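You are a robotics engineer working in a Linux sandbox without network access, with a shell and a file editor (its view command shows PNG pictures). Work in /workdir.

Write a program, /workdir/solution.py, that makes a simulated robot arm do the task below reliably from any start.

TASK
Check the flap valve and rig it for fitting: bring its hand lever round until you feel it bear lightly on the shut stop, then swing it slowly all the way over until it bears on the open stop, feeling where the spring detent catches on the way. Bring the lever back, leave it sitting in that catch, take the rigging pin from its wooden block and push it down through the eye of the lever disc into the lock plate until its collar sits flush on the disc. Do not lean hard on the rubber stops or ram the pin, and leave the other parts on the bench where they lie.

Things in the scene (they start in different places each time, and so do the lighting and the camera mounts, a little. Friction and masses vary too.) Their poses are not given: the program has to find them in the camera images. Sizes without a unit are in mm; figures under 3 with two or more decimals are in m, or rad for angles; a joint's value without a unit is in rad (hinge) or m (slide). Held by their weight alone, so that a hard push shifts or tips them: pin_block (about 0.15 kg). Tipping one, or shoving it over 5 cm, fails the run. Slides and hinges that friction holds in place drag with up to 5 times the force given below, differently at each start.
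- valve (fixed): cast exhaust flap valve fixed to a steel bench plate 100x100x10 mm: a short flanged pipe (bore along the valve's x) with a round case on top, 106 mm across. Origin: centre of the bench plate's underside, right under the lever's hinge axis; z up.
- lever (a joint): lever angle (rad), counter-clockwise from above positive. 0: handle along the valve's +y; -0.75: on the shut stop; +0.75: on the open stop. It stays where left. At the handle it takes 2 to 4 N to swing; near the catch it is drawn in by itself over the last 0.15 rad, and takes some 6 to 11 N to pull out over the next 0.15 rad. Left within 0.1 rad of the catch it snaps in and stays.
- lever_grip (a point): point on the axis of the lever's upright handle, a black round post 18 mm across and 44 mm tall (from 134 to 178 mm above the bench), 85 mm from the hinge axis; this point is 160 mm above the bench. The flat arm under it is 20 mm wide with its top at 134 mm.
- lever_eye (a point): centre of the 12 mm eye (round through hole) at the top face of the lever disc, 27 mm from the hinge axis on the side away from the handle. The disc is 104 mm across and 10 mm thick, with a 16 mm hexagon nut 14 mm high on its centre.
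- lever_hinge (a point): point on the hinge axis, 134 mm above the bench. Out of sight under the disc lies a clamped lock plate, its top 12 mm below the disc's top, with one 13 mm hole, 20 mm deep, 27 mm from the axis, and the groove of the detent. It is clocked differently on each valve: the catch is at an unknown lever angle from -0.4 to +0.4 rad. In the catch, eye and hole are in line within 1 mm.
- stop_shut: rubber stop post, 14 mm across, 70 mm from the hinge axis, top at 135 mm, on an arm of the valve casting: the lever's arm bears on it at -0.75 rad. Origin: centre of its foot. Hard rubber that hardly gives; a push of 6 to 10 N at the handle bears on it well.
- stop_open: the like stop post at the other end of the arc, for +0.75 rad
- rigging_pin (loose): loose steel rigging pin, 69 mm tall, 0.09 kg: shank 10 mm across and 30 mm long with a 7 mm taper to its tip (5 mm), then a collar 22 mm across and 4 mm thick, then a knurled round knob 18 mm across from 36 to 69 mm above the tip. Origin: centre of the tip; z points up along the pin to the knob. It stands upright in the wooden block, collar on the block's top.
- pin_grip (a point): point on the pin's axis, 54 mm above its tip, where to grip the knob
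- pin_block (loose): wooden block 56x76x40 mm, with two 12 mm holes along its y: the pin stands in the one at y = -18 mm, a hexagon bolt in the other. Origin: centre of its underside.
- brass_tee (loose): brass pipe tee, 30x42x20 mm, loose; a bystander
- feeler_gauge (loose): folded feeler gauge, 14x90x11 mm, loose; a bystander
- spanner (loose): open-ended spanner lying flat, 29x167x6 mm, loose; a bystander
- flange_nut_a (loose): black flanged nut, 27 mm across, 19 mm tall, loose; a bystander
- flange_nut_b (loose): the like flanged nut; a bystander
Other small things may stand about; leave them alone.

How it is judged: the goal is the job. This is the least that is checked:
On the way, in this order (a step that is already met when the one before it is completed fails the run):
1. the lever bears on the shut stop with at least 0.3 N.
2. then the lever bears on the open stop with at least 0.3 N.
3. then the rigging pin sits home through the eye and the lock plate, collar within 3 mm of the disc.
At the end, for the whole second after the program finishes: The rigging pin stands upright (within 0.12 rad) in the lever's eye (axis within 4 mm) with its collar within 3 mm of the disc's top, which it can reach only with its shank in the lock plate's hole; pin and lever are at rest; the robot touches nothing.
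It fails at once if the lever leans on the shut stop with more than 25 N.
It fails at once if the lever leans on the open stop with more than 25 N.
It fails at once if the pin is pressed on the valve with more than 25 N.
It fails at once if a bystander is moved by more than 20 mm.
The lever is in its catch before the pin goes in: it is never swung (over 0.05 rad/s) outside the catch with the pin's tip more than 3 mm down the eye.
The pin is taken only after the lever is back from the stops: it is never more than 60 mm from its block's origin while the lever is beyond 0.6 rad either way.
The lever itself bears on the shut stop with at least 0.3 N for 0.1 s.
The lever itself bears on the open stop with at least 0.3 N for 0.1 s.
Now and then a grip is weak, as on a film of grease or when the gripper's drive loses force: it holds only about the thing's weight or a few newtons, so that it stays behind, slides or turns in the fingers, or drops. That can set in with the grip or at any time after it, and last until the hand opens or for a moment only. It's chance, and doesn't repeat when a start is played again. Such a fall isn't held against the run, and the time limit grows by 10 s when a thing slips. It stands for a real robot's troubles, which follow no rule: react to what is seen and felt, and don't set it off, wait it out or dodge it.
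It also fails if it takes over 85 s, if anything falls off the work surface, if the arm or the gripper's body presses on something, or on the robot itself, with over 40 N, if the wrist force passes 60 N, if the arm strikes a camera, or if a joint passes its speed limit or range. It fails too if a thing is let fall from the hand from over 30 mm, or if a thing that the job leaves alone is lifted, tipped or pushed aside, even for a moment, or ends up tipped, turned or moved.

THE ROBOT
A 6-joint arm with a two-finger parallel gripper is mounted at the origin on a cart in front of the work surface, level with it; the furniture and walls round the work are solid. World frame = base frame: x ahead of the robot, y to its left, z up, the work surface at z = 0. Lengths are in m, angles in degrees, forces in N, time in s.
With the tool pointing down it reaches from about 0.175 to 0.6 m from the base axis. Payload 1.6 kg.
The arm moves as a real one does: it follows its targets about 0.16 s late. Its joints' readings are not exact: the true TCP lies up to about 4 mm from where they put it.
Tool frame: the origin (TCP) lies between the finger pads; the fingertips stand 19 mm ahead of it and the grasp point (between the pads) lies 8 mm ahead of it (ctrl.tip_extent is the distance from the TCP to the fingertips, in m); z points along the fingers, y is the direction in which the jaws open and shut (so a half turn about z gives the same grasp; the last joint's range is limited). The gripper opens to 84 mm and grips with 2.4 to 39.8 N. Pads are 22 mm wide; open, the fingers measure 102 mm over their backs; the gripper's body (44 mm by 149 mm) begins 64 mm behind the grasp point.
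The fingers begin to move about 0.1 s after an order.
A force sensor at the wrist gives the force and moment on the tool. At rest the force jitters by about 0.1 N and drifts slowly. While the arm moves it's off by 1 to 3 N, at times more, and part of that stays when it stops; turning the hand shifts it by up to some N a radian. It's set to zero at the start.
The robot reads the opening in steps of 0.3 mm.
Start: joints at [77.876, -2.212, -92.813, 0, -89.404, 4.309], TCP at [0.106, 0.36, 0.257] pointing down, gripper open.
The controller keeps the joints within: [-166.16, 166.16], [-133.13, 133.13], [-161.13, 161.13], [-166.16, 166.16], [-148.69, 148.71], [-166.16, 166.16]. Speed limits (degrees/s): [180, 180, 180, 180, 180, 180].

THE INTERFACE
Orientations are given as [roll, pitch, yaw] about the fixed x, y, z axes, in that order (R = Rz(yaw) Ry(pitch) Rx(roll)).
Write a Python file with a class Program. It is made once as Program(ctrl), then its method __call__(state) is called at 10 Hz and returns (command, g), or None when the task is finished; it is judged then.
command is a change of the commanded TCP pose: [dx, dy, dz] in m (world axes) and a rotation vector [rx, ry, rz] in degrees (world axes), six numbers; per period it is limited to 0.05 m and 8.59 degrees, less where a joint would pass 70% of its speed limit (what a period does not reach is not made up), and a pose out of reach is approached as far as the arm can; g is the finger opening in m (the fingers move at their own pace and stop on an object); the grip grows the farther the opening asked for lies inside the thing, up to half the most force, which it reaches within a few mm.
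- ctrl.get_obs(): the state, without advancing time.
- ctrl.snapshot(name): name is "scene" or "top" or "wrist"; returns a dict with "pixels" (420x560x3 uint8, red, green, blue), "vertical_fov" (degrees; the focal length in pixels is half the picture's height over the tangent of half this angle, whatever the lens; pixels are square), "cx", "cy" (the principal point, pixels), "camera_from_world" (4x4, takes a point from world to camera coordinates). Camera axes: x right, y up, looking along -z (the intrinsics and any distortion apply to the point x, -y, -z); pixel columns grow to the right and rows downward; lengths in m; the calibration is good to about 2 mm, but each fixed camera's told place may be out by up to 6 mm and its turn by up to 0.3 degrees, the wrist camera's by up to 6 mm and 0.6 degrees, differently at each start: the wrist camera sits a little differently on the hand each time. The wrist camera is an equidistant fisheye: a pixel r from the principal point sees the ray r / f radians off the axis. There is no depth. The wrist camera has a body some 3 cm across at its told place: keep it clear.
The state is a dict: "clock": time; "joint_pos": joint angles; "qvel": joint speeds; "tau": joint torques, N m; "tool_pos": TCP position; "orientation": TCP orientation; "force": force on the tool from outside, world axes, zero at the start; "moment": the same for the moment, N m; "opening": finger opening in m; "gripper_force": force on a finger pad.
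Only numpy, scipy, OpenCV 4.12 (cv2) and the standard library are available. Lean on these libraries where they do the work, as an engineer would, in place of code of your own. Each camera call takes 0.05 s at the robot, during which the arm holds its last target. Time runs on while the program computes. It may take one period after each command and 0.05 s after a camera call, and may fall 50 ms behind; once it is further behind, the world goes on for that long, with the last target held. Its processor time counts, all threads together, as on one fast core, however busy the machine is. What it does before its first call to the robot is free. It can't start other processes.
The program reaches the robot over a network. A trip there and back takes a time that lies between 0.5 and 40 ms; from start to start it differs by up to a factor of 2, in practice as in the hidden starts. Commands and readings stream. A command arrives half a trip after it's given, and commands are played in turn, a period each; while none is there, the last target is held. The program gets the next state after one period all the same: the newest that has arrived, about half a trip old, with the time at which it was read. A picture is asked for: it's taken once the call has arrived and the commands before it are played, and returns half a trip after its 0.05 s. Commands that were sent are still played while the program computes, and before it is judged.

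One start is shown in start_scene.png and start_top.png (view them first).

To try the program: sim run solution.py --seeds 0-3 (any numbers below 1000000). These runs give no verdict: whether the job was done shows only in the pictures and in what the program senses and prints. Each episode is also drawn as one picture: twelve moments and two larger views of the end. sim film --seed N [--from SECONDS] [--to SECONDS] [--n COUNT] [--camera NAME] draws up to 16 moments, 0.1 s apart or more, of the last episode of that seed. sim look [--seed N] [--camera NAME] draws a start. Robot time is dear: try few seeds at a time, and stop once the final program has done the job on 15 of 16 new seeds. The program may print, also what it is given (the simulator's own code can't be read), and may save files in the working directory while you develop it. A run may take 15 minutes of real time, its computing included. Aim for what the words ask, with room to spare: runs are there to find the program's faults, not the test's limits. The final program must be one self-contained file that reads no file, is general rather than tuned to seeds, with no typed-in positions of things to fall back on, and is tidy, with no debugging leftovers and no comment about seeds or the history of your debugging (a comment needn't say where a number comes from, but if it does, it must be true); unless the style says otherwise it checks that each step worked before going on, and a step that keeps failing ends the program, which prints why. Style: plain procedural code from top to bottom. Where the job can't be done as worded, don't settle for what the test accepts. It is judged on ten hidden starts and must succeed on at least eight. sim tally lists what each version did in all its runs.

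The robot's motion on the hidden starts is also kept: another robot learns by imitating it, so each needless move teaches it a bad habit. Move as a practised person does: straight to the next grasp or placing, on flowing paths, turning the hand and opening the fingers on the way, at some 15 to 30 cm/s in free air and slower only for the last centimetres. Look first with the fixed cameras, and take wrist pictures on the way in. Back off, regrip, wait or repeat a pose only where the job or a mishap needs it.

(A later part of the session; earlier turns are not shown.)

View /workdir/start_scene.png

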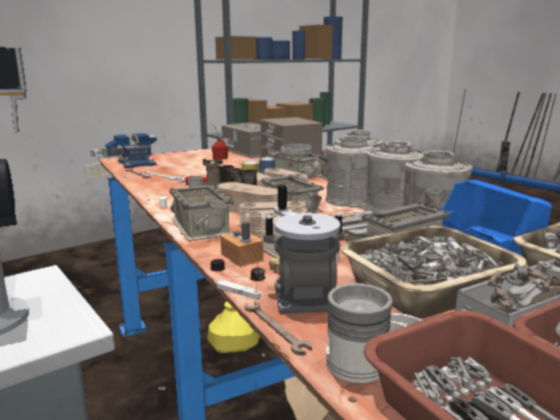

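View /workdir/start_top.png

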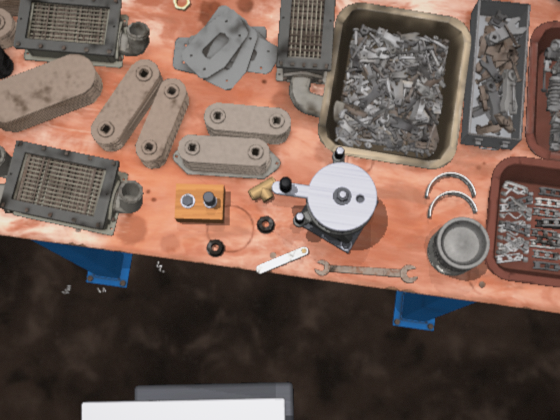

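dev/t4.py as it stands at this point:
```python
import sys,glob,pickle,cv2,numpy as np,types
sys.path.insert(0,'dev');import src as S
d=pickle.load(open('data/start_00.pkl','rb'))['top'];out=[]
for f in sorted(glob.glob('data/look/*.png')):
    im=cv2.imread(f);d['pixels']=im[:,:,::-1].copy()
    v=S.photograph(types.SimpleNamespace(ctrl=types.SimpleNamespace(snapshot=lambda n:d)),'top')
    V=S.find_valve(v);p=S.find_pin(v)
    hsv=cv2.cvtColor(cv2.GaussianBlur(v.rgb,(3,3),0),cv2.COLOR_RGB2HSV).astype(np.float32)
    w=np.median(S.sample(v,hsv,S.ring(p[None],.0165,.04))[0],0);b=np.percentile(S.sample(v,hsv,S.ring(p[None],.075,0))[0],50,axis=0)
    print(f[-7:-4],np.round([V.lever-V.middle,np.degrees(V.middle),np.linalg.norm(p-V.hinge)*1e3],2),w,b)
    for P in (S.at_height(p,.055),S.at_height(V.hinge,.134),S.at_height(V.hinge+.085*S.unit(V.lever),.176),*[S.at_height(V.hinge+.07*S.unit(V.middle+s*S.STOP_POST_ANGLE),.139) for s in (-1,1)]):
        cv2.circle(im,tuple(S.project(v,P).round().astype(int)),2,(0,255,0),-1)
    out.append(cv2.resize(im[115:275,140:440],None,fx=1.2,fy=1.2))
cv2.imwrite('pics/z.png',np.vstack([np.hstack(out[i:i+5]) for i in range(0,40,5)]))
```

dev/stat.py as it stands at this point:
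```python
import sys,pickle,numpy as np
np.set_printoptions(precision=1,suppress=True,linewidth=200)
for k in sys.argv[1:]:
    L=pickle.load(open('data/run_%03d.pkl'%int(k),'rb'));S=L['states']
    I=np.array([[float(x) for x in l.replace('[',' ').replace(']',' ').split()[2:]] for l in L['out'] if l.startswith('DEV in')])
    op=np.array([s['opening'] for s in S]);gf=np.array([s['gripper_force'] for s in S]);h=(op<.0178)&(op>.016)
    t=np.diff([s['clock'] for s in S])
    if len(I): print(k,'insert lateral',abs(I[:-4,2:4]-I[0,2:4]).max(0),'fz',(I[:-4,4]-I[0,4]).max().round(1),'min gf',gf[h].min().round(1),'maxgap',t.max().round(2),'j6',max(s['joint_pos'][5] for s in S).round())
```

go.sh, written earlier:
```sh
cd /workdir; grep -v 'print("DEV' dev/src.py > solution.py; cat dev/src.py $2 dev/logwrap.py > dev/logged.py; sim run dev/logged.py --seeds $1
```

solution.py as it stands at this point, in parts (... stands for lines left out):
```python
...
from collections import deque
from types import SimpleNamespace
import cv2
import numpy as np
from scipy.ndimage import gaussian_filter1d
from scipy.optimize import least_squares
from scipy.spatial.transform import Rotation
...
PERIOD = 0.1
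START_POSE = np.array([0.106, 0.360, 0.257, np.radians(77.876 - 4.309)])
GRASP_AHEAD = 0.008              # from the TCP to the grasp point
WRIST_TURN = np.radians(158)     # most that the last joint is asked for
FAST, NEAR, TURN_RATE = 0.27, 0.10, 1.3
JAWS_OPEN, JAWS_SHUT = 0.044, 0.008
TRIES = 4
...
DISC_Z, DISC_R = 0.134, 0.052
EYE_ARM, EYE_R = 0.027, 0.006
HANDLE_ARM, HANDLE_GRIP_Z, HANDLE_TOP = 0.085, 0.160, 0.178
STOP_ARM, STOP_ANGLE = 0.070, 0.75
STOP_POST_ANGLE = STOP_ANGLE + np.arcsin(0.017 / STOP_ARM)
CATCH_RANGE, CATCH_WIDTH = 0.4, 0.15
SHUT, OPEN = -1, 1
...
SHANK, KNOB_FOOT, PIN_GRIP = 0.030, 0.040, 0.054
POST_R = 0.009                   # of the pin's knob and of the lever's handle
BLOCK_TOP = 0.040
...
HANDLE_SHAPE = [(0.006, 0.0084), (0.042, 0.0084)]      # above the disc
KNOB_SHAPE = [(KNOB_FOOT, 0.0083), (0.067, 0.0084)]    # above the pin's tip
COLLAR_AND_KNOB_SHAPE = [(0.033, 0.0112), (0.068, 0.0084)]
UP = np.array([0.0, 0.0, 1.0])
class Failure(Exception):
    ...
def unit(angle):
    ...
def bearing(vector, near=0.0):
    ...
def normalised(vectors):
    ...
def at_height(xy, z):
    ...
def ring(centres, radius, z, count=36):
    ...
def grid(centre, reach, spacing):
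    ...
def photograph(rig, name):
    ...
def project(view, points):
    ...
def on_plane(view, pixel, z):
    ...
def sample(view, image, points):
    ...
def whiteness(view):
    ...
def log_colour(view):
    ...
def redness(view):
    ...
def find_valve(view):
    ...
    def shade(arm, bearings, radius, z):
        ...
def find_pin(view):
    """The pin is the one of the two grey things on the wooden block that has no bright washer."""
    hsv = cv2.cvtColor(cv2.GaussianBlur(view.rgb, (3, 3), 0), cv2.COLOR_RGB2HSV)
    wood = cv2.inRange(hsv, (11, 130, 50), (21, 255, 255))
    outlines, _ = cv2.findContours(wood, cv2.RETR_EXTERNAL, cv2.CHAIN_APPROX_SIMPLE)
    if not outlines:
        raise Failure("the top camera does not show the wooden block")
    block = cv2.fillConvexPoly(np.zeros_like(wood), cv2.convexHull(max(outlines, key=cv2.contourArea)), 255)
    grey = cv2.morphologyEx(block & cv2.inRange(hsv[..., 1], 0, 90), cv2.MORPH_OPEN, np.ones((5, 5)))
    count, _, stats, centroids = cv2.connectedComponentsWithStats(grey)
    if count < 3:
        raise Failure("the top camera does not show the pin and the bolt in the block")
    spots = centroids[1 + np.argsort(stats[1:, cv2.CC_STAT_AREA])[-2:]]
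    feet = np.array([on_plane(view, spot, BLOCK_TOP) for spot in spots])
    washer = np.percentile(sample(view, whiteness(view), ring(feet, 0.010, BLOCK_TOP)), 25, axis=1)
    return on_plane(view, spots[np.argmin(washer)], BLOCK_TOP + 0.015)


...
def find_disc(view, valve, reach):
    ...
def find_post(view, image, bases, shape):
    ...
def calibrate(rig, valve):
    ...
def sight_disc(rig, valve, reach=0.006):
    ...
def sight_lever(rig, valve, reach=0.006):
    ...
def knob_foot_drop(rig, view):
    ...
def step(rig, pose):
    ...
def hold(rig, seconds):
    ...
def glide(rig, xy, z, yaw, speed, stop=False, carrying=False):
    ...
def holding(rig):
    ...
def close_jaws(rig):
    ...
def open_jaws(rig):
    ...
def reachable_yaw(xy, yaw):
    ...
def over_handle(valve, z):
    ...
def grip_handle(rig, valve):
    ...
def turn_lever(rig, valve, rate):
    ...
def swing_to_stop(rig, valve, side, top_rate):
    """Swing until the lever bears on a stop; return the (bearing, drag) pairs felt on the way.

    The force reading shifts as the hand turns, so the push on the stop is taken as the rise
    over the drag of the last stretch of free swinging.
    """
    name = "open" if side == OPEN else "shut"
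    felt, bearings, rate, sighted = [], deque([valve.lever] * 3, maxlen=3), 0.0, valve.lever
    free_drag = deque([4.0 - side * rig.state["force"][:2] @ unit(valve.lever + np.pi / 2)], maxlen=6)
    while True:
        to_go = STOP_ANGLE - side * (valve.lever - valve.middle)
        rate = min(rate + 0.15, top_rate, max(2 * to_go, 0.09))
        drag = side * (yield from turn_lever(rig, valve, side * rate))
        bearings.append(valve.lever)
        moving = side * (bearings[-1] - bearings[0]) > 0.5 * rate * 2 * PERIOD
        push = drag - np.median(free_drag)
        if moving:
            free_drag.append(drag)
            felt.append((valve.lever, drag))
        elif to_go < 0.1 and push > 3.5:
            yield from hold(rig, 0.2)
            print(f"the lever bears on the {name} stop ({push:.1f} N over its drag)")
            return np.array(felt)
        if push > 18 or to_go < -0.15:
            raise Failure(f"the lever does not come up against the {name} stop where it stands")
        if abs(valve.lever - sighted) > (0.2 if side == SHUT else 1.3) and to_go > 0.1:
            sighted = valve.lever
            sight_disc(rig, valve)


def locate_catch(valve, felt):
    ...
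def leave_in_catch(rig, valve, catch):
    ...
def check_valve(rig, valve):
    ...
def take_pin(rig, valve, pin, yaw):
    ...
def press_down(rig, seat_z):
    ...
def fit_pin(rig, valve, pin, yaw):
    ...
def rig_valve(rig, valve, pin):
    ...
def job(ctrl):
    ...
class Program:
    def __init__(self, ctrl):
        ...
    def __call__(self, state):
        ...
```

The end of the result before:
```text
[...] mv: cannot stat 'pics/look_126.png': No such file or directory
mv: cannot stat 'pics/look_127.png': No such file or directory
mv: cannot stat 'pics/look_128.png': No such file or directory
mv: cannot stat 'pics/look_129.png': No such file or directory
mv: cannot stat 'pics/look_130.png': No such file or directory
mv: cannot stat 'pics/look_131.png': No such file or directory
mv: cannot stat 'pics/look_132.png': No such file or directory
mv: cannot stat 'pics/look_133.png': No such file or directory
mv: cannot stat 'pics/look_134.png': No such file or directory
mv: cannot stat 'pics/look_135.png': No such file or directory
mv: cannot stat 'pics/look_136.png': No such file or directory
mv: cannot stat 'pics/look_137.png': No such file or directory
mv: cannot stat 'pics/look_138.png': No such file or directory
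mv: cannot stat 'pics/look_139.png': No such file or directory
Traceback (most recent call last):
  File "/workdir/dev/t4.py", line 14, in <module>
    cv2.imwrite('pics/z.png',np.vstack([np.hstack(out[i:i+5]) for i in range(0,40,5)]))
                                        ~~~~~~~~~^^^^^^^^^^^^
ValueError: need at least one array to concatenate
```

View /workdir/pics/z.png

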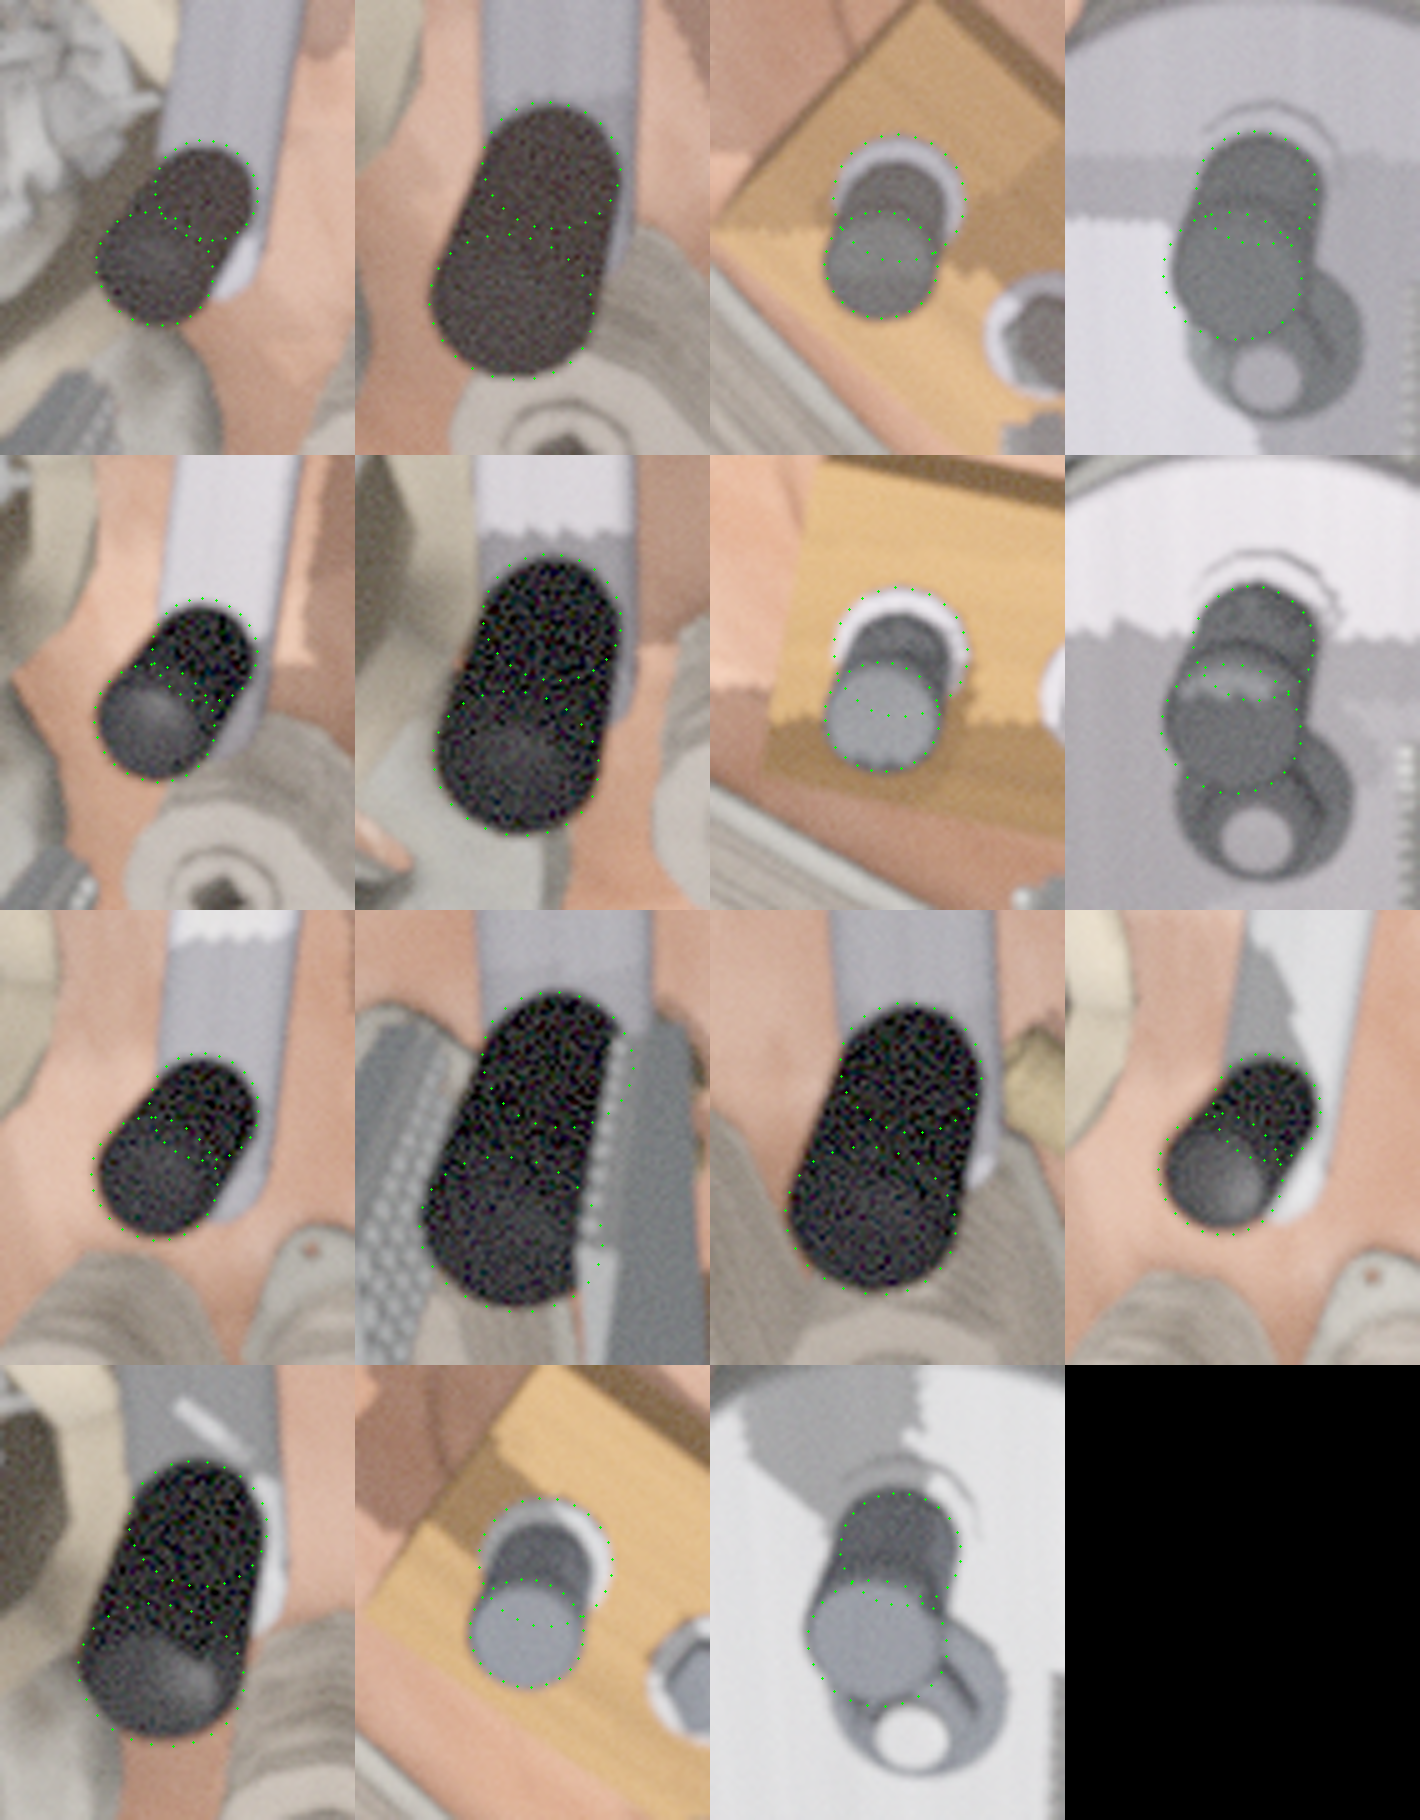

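```bash
cd /workdir; ls -tr pics | grep look | tr '\n' ' '; for f in $(ls -tr pics/look_* | tail -40); do cp $f data/look/; done; python3 -c "
import cv2,glob;print(cv2.imread(glob.glob('data/look/*')[0]).shape)"; python3 dev/t4.py
```

View /workdir/pics/z.png

```text
look_1.png look_2.png look_3.png look_4.png look_5.png look_6.png look_7.png look_8.png look_9.png look_10.png look_11.png look_12.png look_13.png look_14.png look_15.png look_16.png look_17.png look_18.png look_19.png look_20.png look_21.png look_22.png look_23.png look_24.png look_25.png look_26.png look_27.png look_28.png look_29.png look_30.png look_31.png look_32.png look_33.png look_34.png look_35.png look_36.png look_37.png look_38.png look_39.png look_40.png look_41.png (420, 560, 3)
_10 [ -0.52  44.89 229.58] [ 14.508789 142.125    164.10352 ] [  9.      117.08545 186.21777]
_11 [ -0.38  46.03 195.6 ] [ 12.      143.8877  168.80078] [  8.980469 112.140625 195.91797 ]
_12 [  0.44  48.9  228.16] [ 13.617676 145.53564  158.69434 ] [  9.       120.953125 170.48486 ]
_13 [ -0.45  55.49 271.16] [ 13.38623 147.25195 132.5625 ] [  9.       124.145996 175.76172 ]
_14 [-1.0000e-02  3.7440e+01  1.7959e+02] [ 13.      148.18164 165.25879] [  9.      107.65381 175.33984]
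_15 [  0.61  51.76 230.4 ] [ 13.      145.3125  200.97266] [  9.       101.072266 215.69629 ]
_16 [1.5000e-01 5.5200e+01 2.4905e+02] [ 13.      151.16064 200.81201] [  9.971191 112.48828  225.03809 ]
_17 [ -0.46  59.78 206.24] [ 13.     146.     216.4502] [  9.      104.60156 195.0664 ]
_18 [1.000e-02 6.179e+01 1.952e+02] [ 13.957031 146.55176  221.42578 ] [  9.232422 114.59277  216.90234 ]
_19 [ -0.24  44.89 238.46] [ 14.      142.48047 181.25   ] [  9.030762 103.9834   182.09668 ]
k_2 [1.1000e-01 4.3740e+01 2.3212e+02] [ 13.      144.      190.10352] [  9.057129 118.197754 218.64307 ]
_20 [-2.0000e-01  3.7440e+01  2.0997e+02] [ 13.      146.9624  179.53125] [  8.830078 106.21973  173.1206  ]
_21 [ -0.58  41.73 176.81] [ 13.      147.      199.30469] [  9.      100.64844 196.5586 ]
_22 [7.0000e-02 5.5200e+01 2.4935e+02] [ 14.      143.10938 206.0542 ] [ 10.379395  99.78223  227.82812 ]
_23 [  0.35  52.33 227.84] [ 12.849609 137.79102  164.27539 ] [  9.      102.08887 185.39648]
_24 [1.0000e-02 4.3450e+01 2.2787e+02] [ 13.      141.55566 182.29346] [  9.      105.3042  181.88965]
_25 [  0.38  40.02 245.8 ] [ 13.      146.8623  161.10938] [  9.875977 102.55664  200.58496 ]
_26 [  0.54  50.9  200.53] [ 13.      146.75684 199.37305] [  9.      113.77588 206.78369]
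_27 [  0.34  40.3  237.36] [ 12.      148.00537 202.12793] [  9.       121.546875 213.75537 ]
_28 [ -0.48  64.65 210.79] [ 13.      145.79688 192.98584] [  9.      121.08838 199.25   ]
_29 [1.1000e-01 6.2070e+01 2.6022e+02] [ 13.      142.93994 162.34375] [  9.      111.77539 178.5503 ]
k_3 [  0.52  52.05 223.67] [ 13.      145.      201.21191] [  9.122559 102.3125   205.69824 ]
_30 [1.1000e-01 4.8900e+01 2.4277e+02] [ 14.      144.09375 214.6875 ] [  9.      111.02637 213.70312]
_31 [  0.35  59.78 238.47] [ 12.389648 145.4956   173.69531 ] [  9.      105.93848 176.31934]
_32 [-6.0000e-02  4.8900e+01  2.5592e+02] [ 14.      147.74707 202.51172] [  9.       109.504395 206.08105 ]
_33 [  0.58  39.16 214.39] [ 12.      147.78613 175.74707] [  9.      111.35742 195.42627]
_34 [  0.25  59.5  218.89] [ 12.541992 146.98242  197.39941 ] [  9.      121.75488 200.625  ]
_35 [ -0.32  53.19 235.72] [ 11.453125 146.8711   177.84424 ] [  8.359375 117.859375 161.14062 ]
_36 [  0.36  58.35 227.36] [ 12.033203 153.       204.9375  ] [  9.      117.91016 214.4961 ]
_37 [ -0.39  62.93 233.71] [ 13.      147.29395 188.03516] [  9.012695 115.46875  198.64062 ]
_38 [ -0.43  50.9  156.01] [ 13.      145.98682 205.5625 ] [  9.      103.58203 220.34521]
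_39 [-2.0000e-02  5.4910e+01  2.3186e+02] [ 13.      149.08057 214.16455] [  9.043945 109.74414  204.25    ]
k_4 [-4.0000e-02  4.6320e+01  2.1551e+02] [ 13.1875  140.81055 203.1875 ] [  9.      107.2666  209.76123]
_40 [1.1000e-01 6.2650e+01 1.8248e+02] [ 12.058594 139.82812  196.05566 ] [  8.895508  98.39502  185.18262 ]
_41 [ -0.5   36.58 199.36] [ 13.205566 143.76562  187.88623 ] [  9.      101.14453 183.5    ]
k_5 [ -0.48  60.64 247.65] [ 13.384766 148.03027  194.98193 ] [  9.03125  111.521484 212.96484 ]
k_6 [  0.32  40.02 201.66] [ 12.75    141.27979 211.12793] [ 10.       98.80664 208.68164]
k_7 [ -0.36  52.62 182.78] [ 14.      141.96875 224.4375 ] [ 10.543457 102.046875 207.80322 ]
k_8 [ -0.43  49.18 243.79] [ 14.      145.00195 112.5    ] [  9.      102.32031 164.4751 ]
k_9 [ -0.51  58.06 243.36] [ 12.      151.      182.57617] [  8.791504 120.50586  197.59961 ]
```

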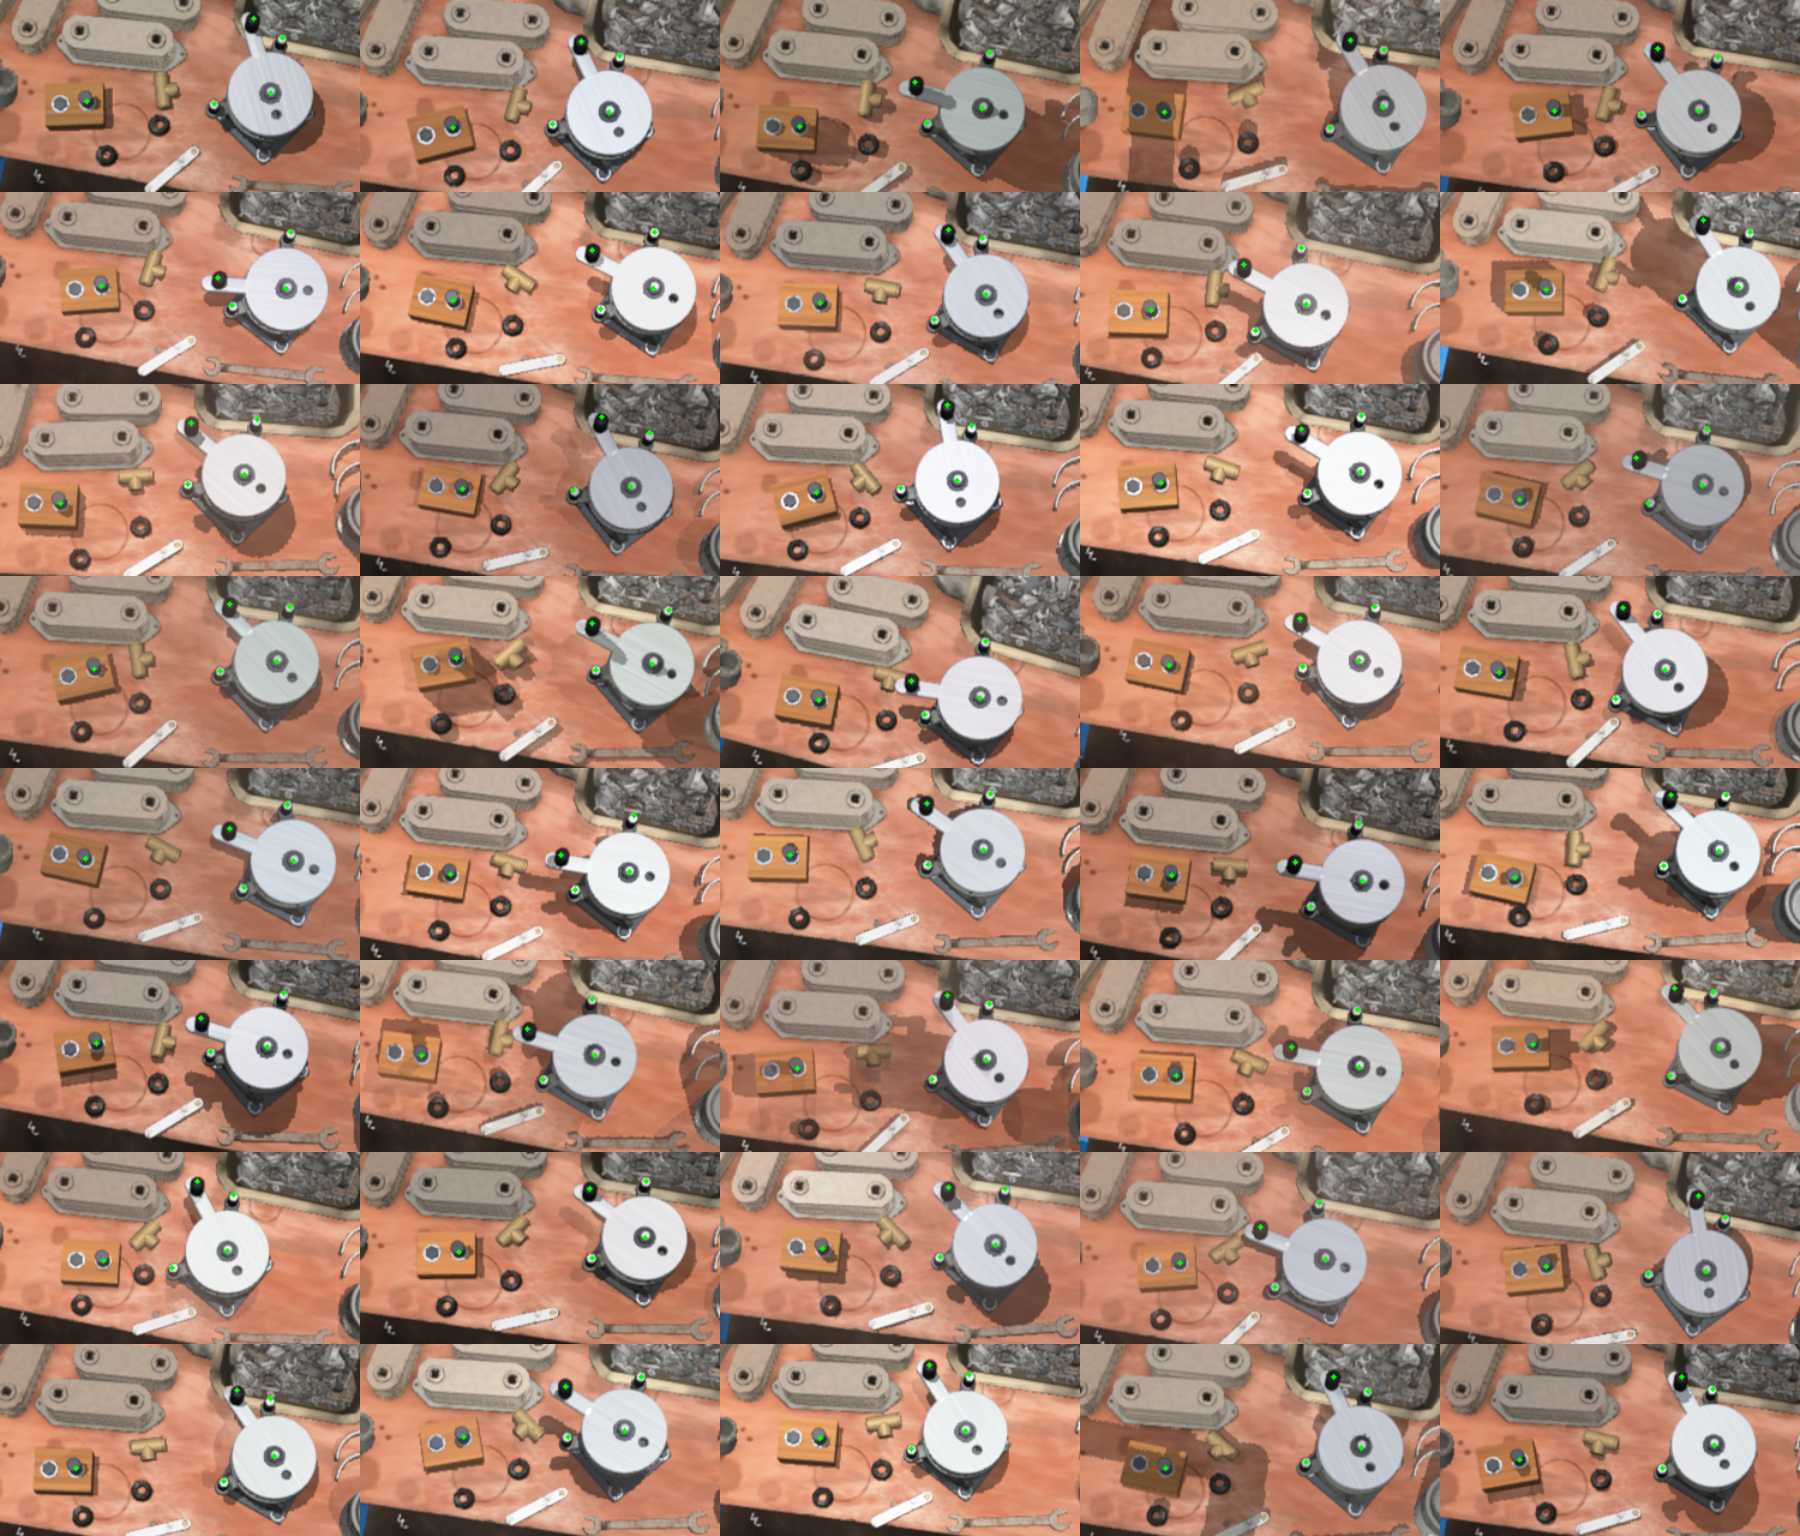

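```bash
cd /workdir; python3 - <<'E'
s=open('dev/src.py').read()
def between(a,b,new):
    global s
    i=s.index(a);j=s.index(b,i);s=s[:i]+new+s[j:]
between('    hsv = cv2.cvtColor','    outlines, _','''    logs = cv2.GaussianBlur(log_colour(view), (3, 3), 0)
    red, yellow = logs[..., 0] - logs[..., 1], logs[..., 1] - logs[..., 2]
    warm = (red > 0.2) & (view.rgb[..., 0] > 70)
    wood = np.uint8(warm & (yellow > np.median(yellow[warm]) + 0.15))     # yellower than the bench
''')
s=s.replace('key=cv2.contourArea)), 255)','key=cv2.contourArea)), 1)').replace('block & cv2.inRange(hsv[..., 1], 0, 90)','block & (red + yellow < 0.35)')
s=s.replace('elif to_go < 0.1 and push > 3.5:','elif len(free_drag) > 3 and to_go < 0.1 and push > 3.5:')
open('dev/src.py','w').write(s)
t=open('dev/t4.py').read()
i=t.index('    hsv=');j=t.index('    for P in')
t=t[:i]+'''    l=cv2.GaussianBlur(S.log_colour(v),(3,3),0);r=l[...,0]-l[...,1];y=l[...,1]-l[...,2];w=(r>.2)&(v.rgb[...,0]>70);m=np.median(y[w])
    q=S.ring(p[None],.0165,.04);A=sorted(cv2.connectedComponentsWithStats(np.uint8(w&(y>m+.15)))[2][1:,4])[-2:]
    print(f[-7:-4],round(np.linalg.norm(p-V.hinge)*1e3),np.round([np.median(S.sample(v,r,q)),np.median(S.sample(v,y,q))-m,np.percentile(y[w],90)-m],2),np.array(A),end=' | ')
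'''+t[j:]
open('dev/t4.py','w').write(t)
E
python3 dev/t4.py; echo; bash dev/go.sh 11,119,136,138 | grep -vE "printed|drawn"; python3 dev/stat.py 16 17 18 19
```

```text
_10 230 [0.32 0.23 0.05] [1264] | _11 195 [0.38 0.2  0.05] [1198] | _12 228 [0.35 0.21 0.05] [   1 1257] | _13 271 [0.35 0.21 0.05] [1386] | _14 180 [0.36 0.23 0.05] [   2 1304] | _15 230 [0.36 0.25 0.05] [1277] | _16 249 [0.39 0.24 0.05] [1302] | _17 206 [0.36 0.24 0.05] [1271] | _18 195 [0.35 0.25 0.05] [1385] | _19 239 [0.33 0.23 0.05] [1329] | k_2 232 [0.36 0.21 0.05] [1200] | _20 210 [0.37 0.23 0.05] [1305] | _21 177 [0.37 0.24 0.05] [   1 1257] | _22 250 [0.34 0.24 0.05] [1294] | _23 227 [0.35 0.19 0.05] [   1 1160] | _24 228 [0.36 0.2  0.05] [1174] | _25 246 [0.37 0.21 0.05] [1332] | _26 200 [0.36 0.23 0.05] [1309] | _27 237 [0.39 0.21 0.04] [1172] | _28 211 [0.36 0.23 0.05] [1355] | _29 260 [0.35 0.22 0.05] [1294] | k_3 224 [0.37 0.22 0.05] [1256] | _30 243 [0.34 0.25 0.05] [1439] | _31 239 [0.38 0.21 0.05] [1281] | _32 256 [0.35 0.27 0.05] [1363] | _33 215 [0.39 0.21 0.05] [1166] | _34 219 [0.39 0.21 0.05] [1355] | _35 236 [0.41 0.2  0.05] [   1 1178] | _36 227 [0.41 0.23 0.05] [1426] | _37 234 [0.38 0.2  0.04] [1123] | _38 156 [0.37 0.23 0.06] [1264] | _39 232 [0.39 0.22 0.05] [1283] | k_4 215 [0.34 0.23 0.05] [1301] | _40 182 [0.36 0.2  0.05] [   1 1216] | _41 200 [0.35 0.23 0.05] [1351] | k_5 248 [0.36 0.25 0.05] [1297] | k_6 202 [0.37 0.2  0.05] [1258] | k_7 183 [0.33 0.23 0.05] [1290] | k_8 244 [0.33 0.22 0.05] [1431] | k_9 244 [0.4  0.23 0.05] [1244] | 
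seed 11: ran (29.22 s)
  peaks (forces smoothed over 0.04 s; joint_speed as a share of its limit): {'wrist_N': 14.09, 'joint_speed': 0.3}
    log 19
    DEV post 0.2865709 [ 0.4711 -0.1935  0.129 ]
    the lever bears on the shut stop with 4.6 N more than its drag
    the lever bears on the open stop with 5.8 N more than its drag
    DEV travel 1.5177264902704692 -0.007537390175376579
    the detent was felt at -0.26 rad
    DEV post 0.29472807 [ 0.5179 -0.2417  0.1336]
    the lever sits in its catch at -0.24 rad
    DEV cal [-2.4507 -4.8246 -4.9403 -5.6702 -2.6778 -2.814 ] [ 0.4394 -0.2749] 0.1323833744562009 6 [ 0.4348 -0.0714]
    DEV yaw [-0.02    0.     -2.7417] 0.20349452444723493
    DEV post 0.39999995 [ 0.4348 -0.0714  0.0084]
    DEV post 0.39999995 [ 0.4349 -0.0713  0.0084]
    DEV grip [0.0006 0.0007 0.0011] 1.0408340855860843e-17
    DEV slip 1.0408340855860843e-17 0.005442132767498914
    DEV proud 0.0007655151488643874 1.0408340855860843e-17
    DEV post 0.24001306 [ 0.4145 -0.2854  0.1039]
    DEV final 0.0012500000000000011
    the pin is home
seed 119: ran (27.0 s)
  peaks (forces smoothed over 0.04 s; joint_speed as a share of its limit): {'wrist_N': 11.02, 'joint_speed': 0.32}
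    log 17
    DEV post 0.26730454 [ 0.5367 -0.2406  0.1326]
    the lever bears on the shut stop with 4.2 N more than its drag
    the lever bears on the open stop with 5.8 N more than its drag
    DEV travel 1.5178164475091842 0.0016137033957328573
    the detent was felt at +0.21 rad
    DEV post 0.39305976 [ 0.4997 -0.1895  0.1343]
    the lever sits in its catch at +0.20 rad
    DEV cal [-2.8428 -5.1763 -2.5556  4.7632  2.3816  0.7951] [ 0.4471 -0.2562] 0.13360632939252248 6 [ 0.4521 -0.0769]
    DEV yaw [-0.02    0.     -2.2382] 0.1794305829878897
    DEV post 0.39999995 [ 0.4521 -0.0769  0.0096]
    DEV post 0.39999995 [ 0.4521 -0.0769  0.0096]
    DEV grip [ 0.0004 -0.      0.0011] -0.0009999999999999905
    DEV slip 1.0408340855860843e-17 0.005107895297935303
    DEV proud 0.0007498147367198671 1.0408340855860843e-17
    DEV post 0.29948056 [ 0.4304 -0.2774  0.1056]
    DEV final 0.002250000000000016
    the pin is home
seed 136: ran (24.73 s)
  peaks (forces smoothed over 0.04 s; joint_speed as a share of its limit): {'wrist_N': 15.57, 'joint_speed': 0.32}
    log 18
    DEV post 0.3993285 [ 0.5153 -0.2005  0.127 ]
    the lever bears on the shut stop with 4.9 N more than its drag
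    the lever bears on the open stop with 5.1 N more than its drag
    DEV travel 1.5070578354550985 -0.014967099596667754
    the detent was felt at +0.04 rad
    DEV post 0.39999995 [ 0.488  -0.1664  0.1319]
    the lever sits in its catch at +0.04 rad
    DEV cal [ 3.8138  2.1373 -4.3429 -2.4697  5.6402  1.48  ] [ 0.4379 -0.2351] 0.13186536771634882 6 [ 0.4356 -0.0754]
    DEV yaw [-0.02    0.2    -1.9987] 0.15969946972726806
    DEV post 0.38840854 [ 0.4356 -0.0754  0.0079]
    DEV post 0.39999995 [ 0.4359 -0.0754  0.0079]
    DEV grip [0.0006 0.0005 0.001 ] 1.0408340855860843e-17
    DEV slip 1.0408340855860843e-17 0.005344406034811372
    DEV proud 0.0007262478410489659 0.0005000000000000109
    DEV post 0.2448712 [ 0.422  -0.2569  0.1024]
    DEV final 0.0007500000000000145
    the pin is home
seed 138: ran (25.3 s)
  peaks (forces smoothed over 0.04 s; joint_speed as a share of its limit): {'wrist_N': 18.4, 'joint_speed': 0.28}
    log 16
    DEV post 0.39999995 [ 0.4806 -0.177   0.1309]
    the lever bears on the shut stop with 5.3 N more than its drag
    the lever bears on the open stop with 4.7 N more than its drag
    DEV travel 1.5052177966408675 -0.017198366279751243
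    the detent was felt at +0.29 rad
    DEV post 0.39999995 [ 0.4599 -0.1686  0.1328]
    the lever sits in its catch at +0.29 rad
    DEV cal [ 6.1305  2.1231 -1.7029 -3.5855  4.9661  0.8905] [ 0.443 -0.252] 0.13295014071657513 6 [ 0.452 -0.069]
    DEV yaw [-0.02    0.     -1.7615] 0.18325868682067825
    DEV post 0.3997843 [ 0.453 -0.07   0.009]
    DEV post 0.39999995 [ 0.453 -0.07   0.009]
    DEV grip [0.0006 0.0005 0.0011] 0.0005000000000000109
    DEV slip 1.0408340855860843e-17 0.005091600272439406
    DEV proud 0.0007562853011213455 1.0408340855860843e-17
    DEV post 0.21499346 [ 0.4379 -0.2785  0.1065]
    DEV final 0.0040000000000000036
    the pin is home
4 run
16 insert lateral [0.9 1.6] fz 0.3 min gf 19.9 maxgap 0.17 j6 137.0
17 insert lateral [0.4 0.4] fz 0.7 min gf 19.9 maxgap 0.17 j6 160.0
18 insert lateral [0.9 1.7] fz 0.9 min gf 19.8 maxgap 0.18 j6 148.0
19 insert lateral [0.8 0.7] fz 0.3 min gf 19.8 maxgap 0.17 j6 162.0
```

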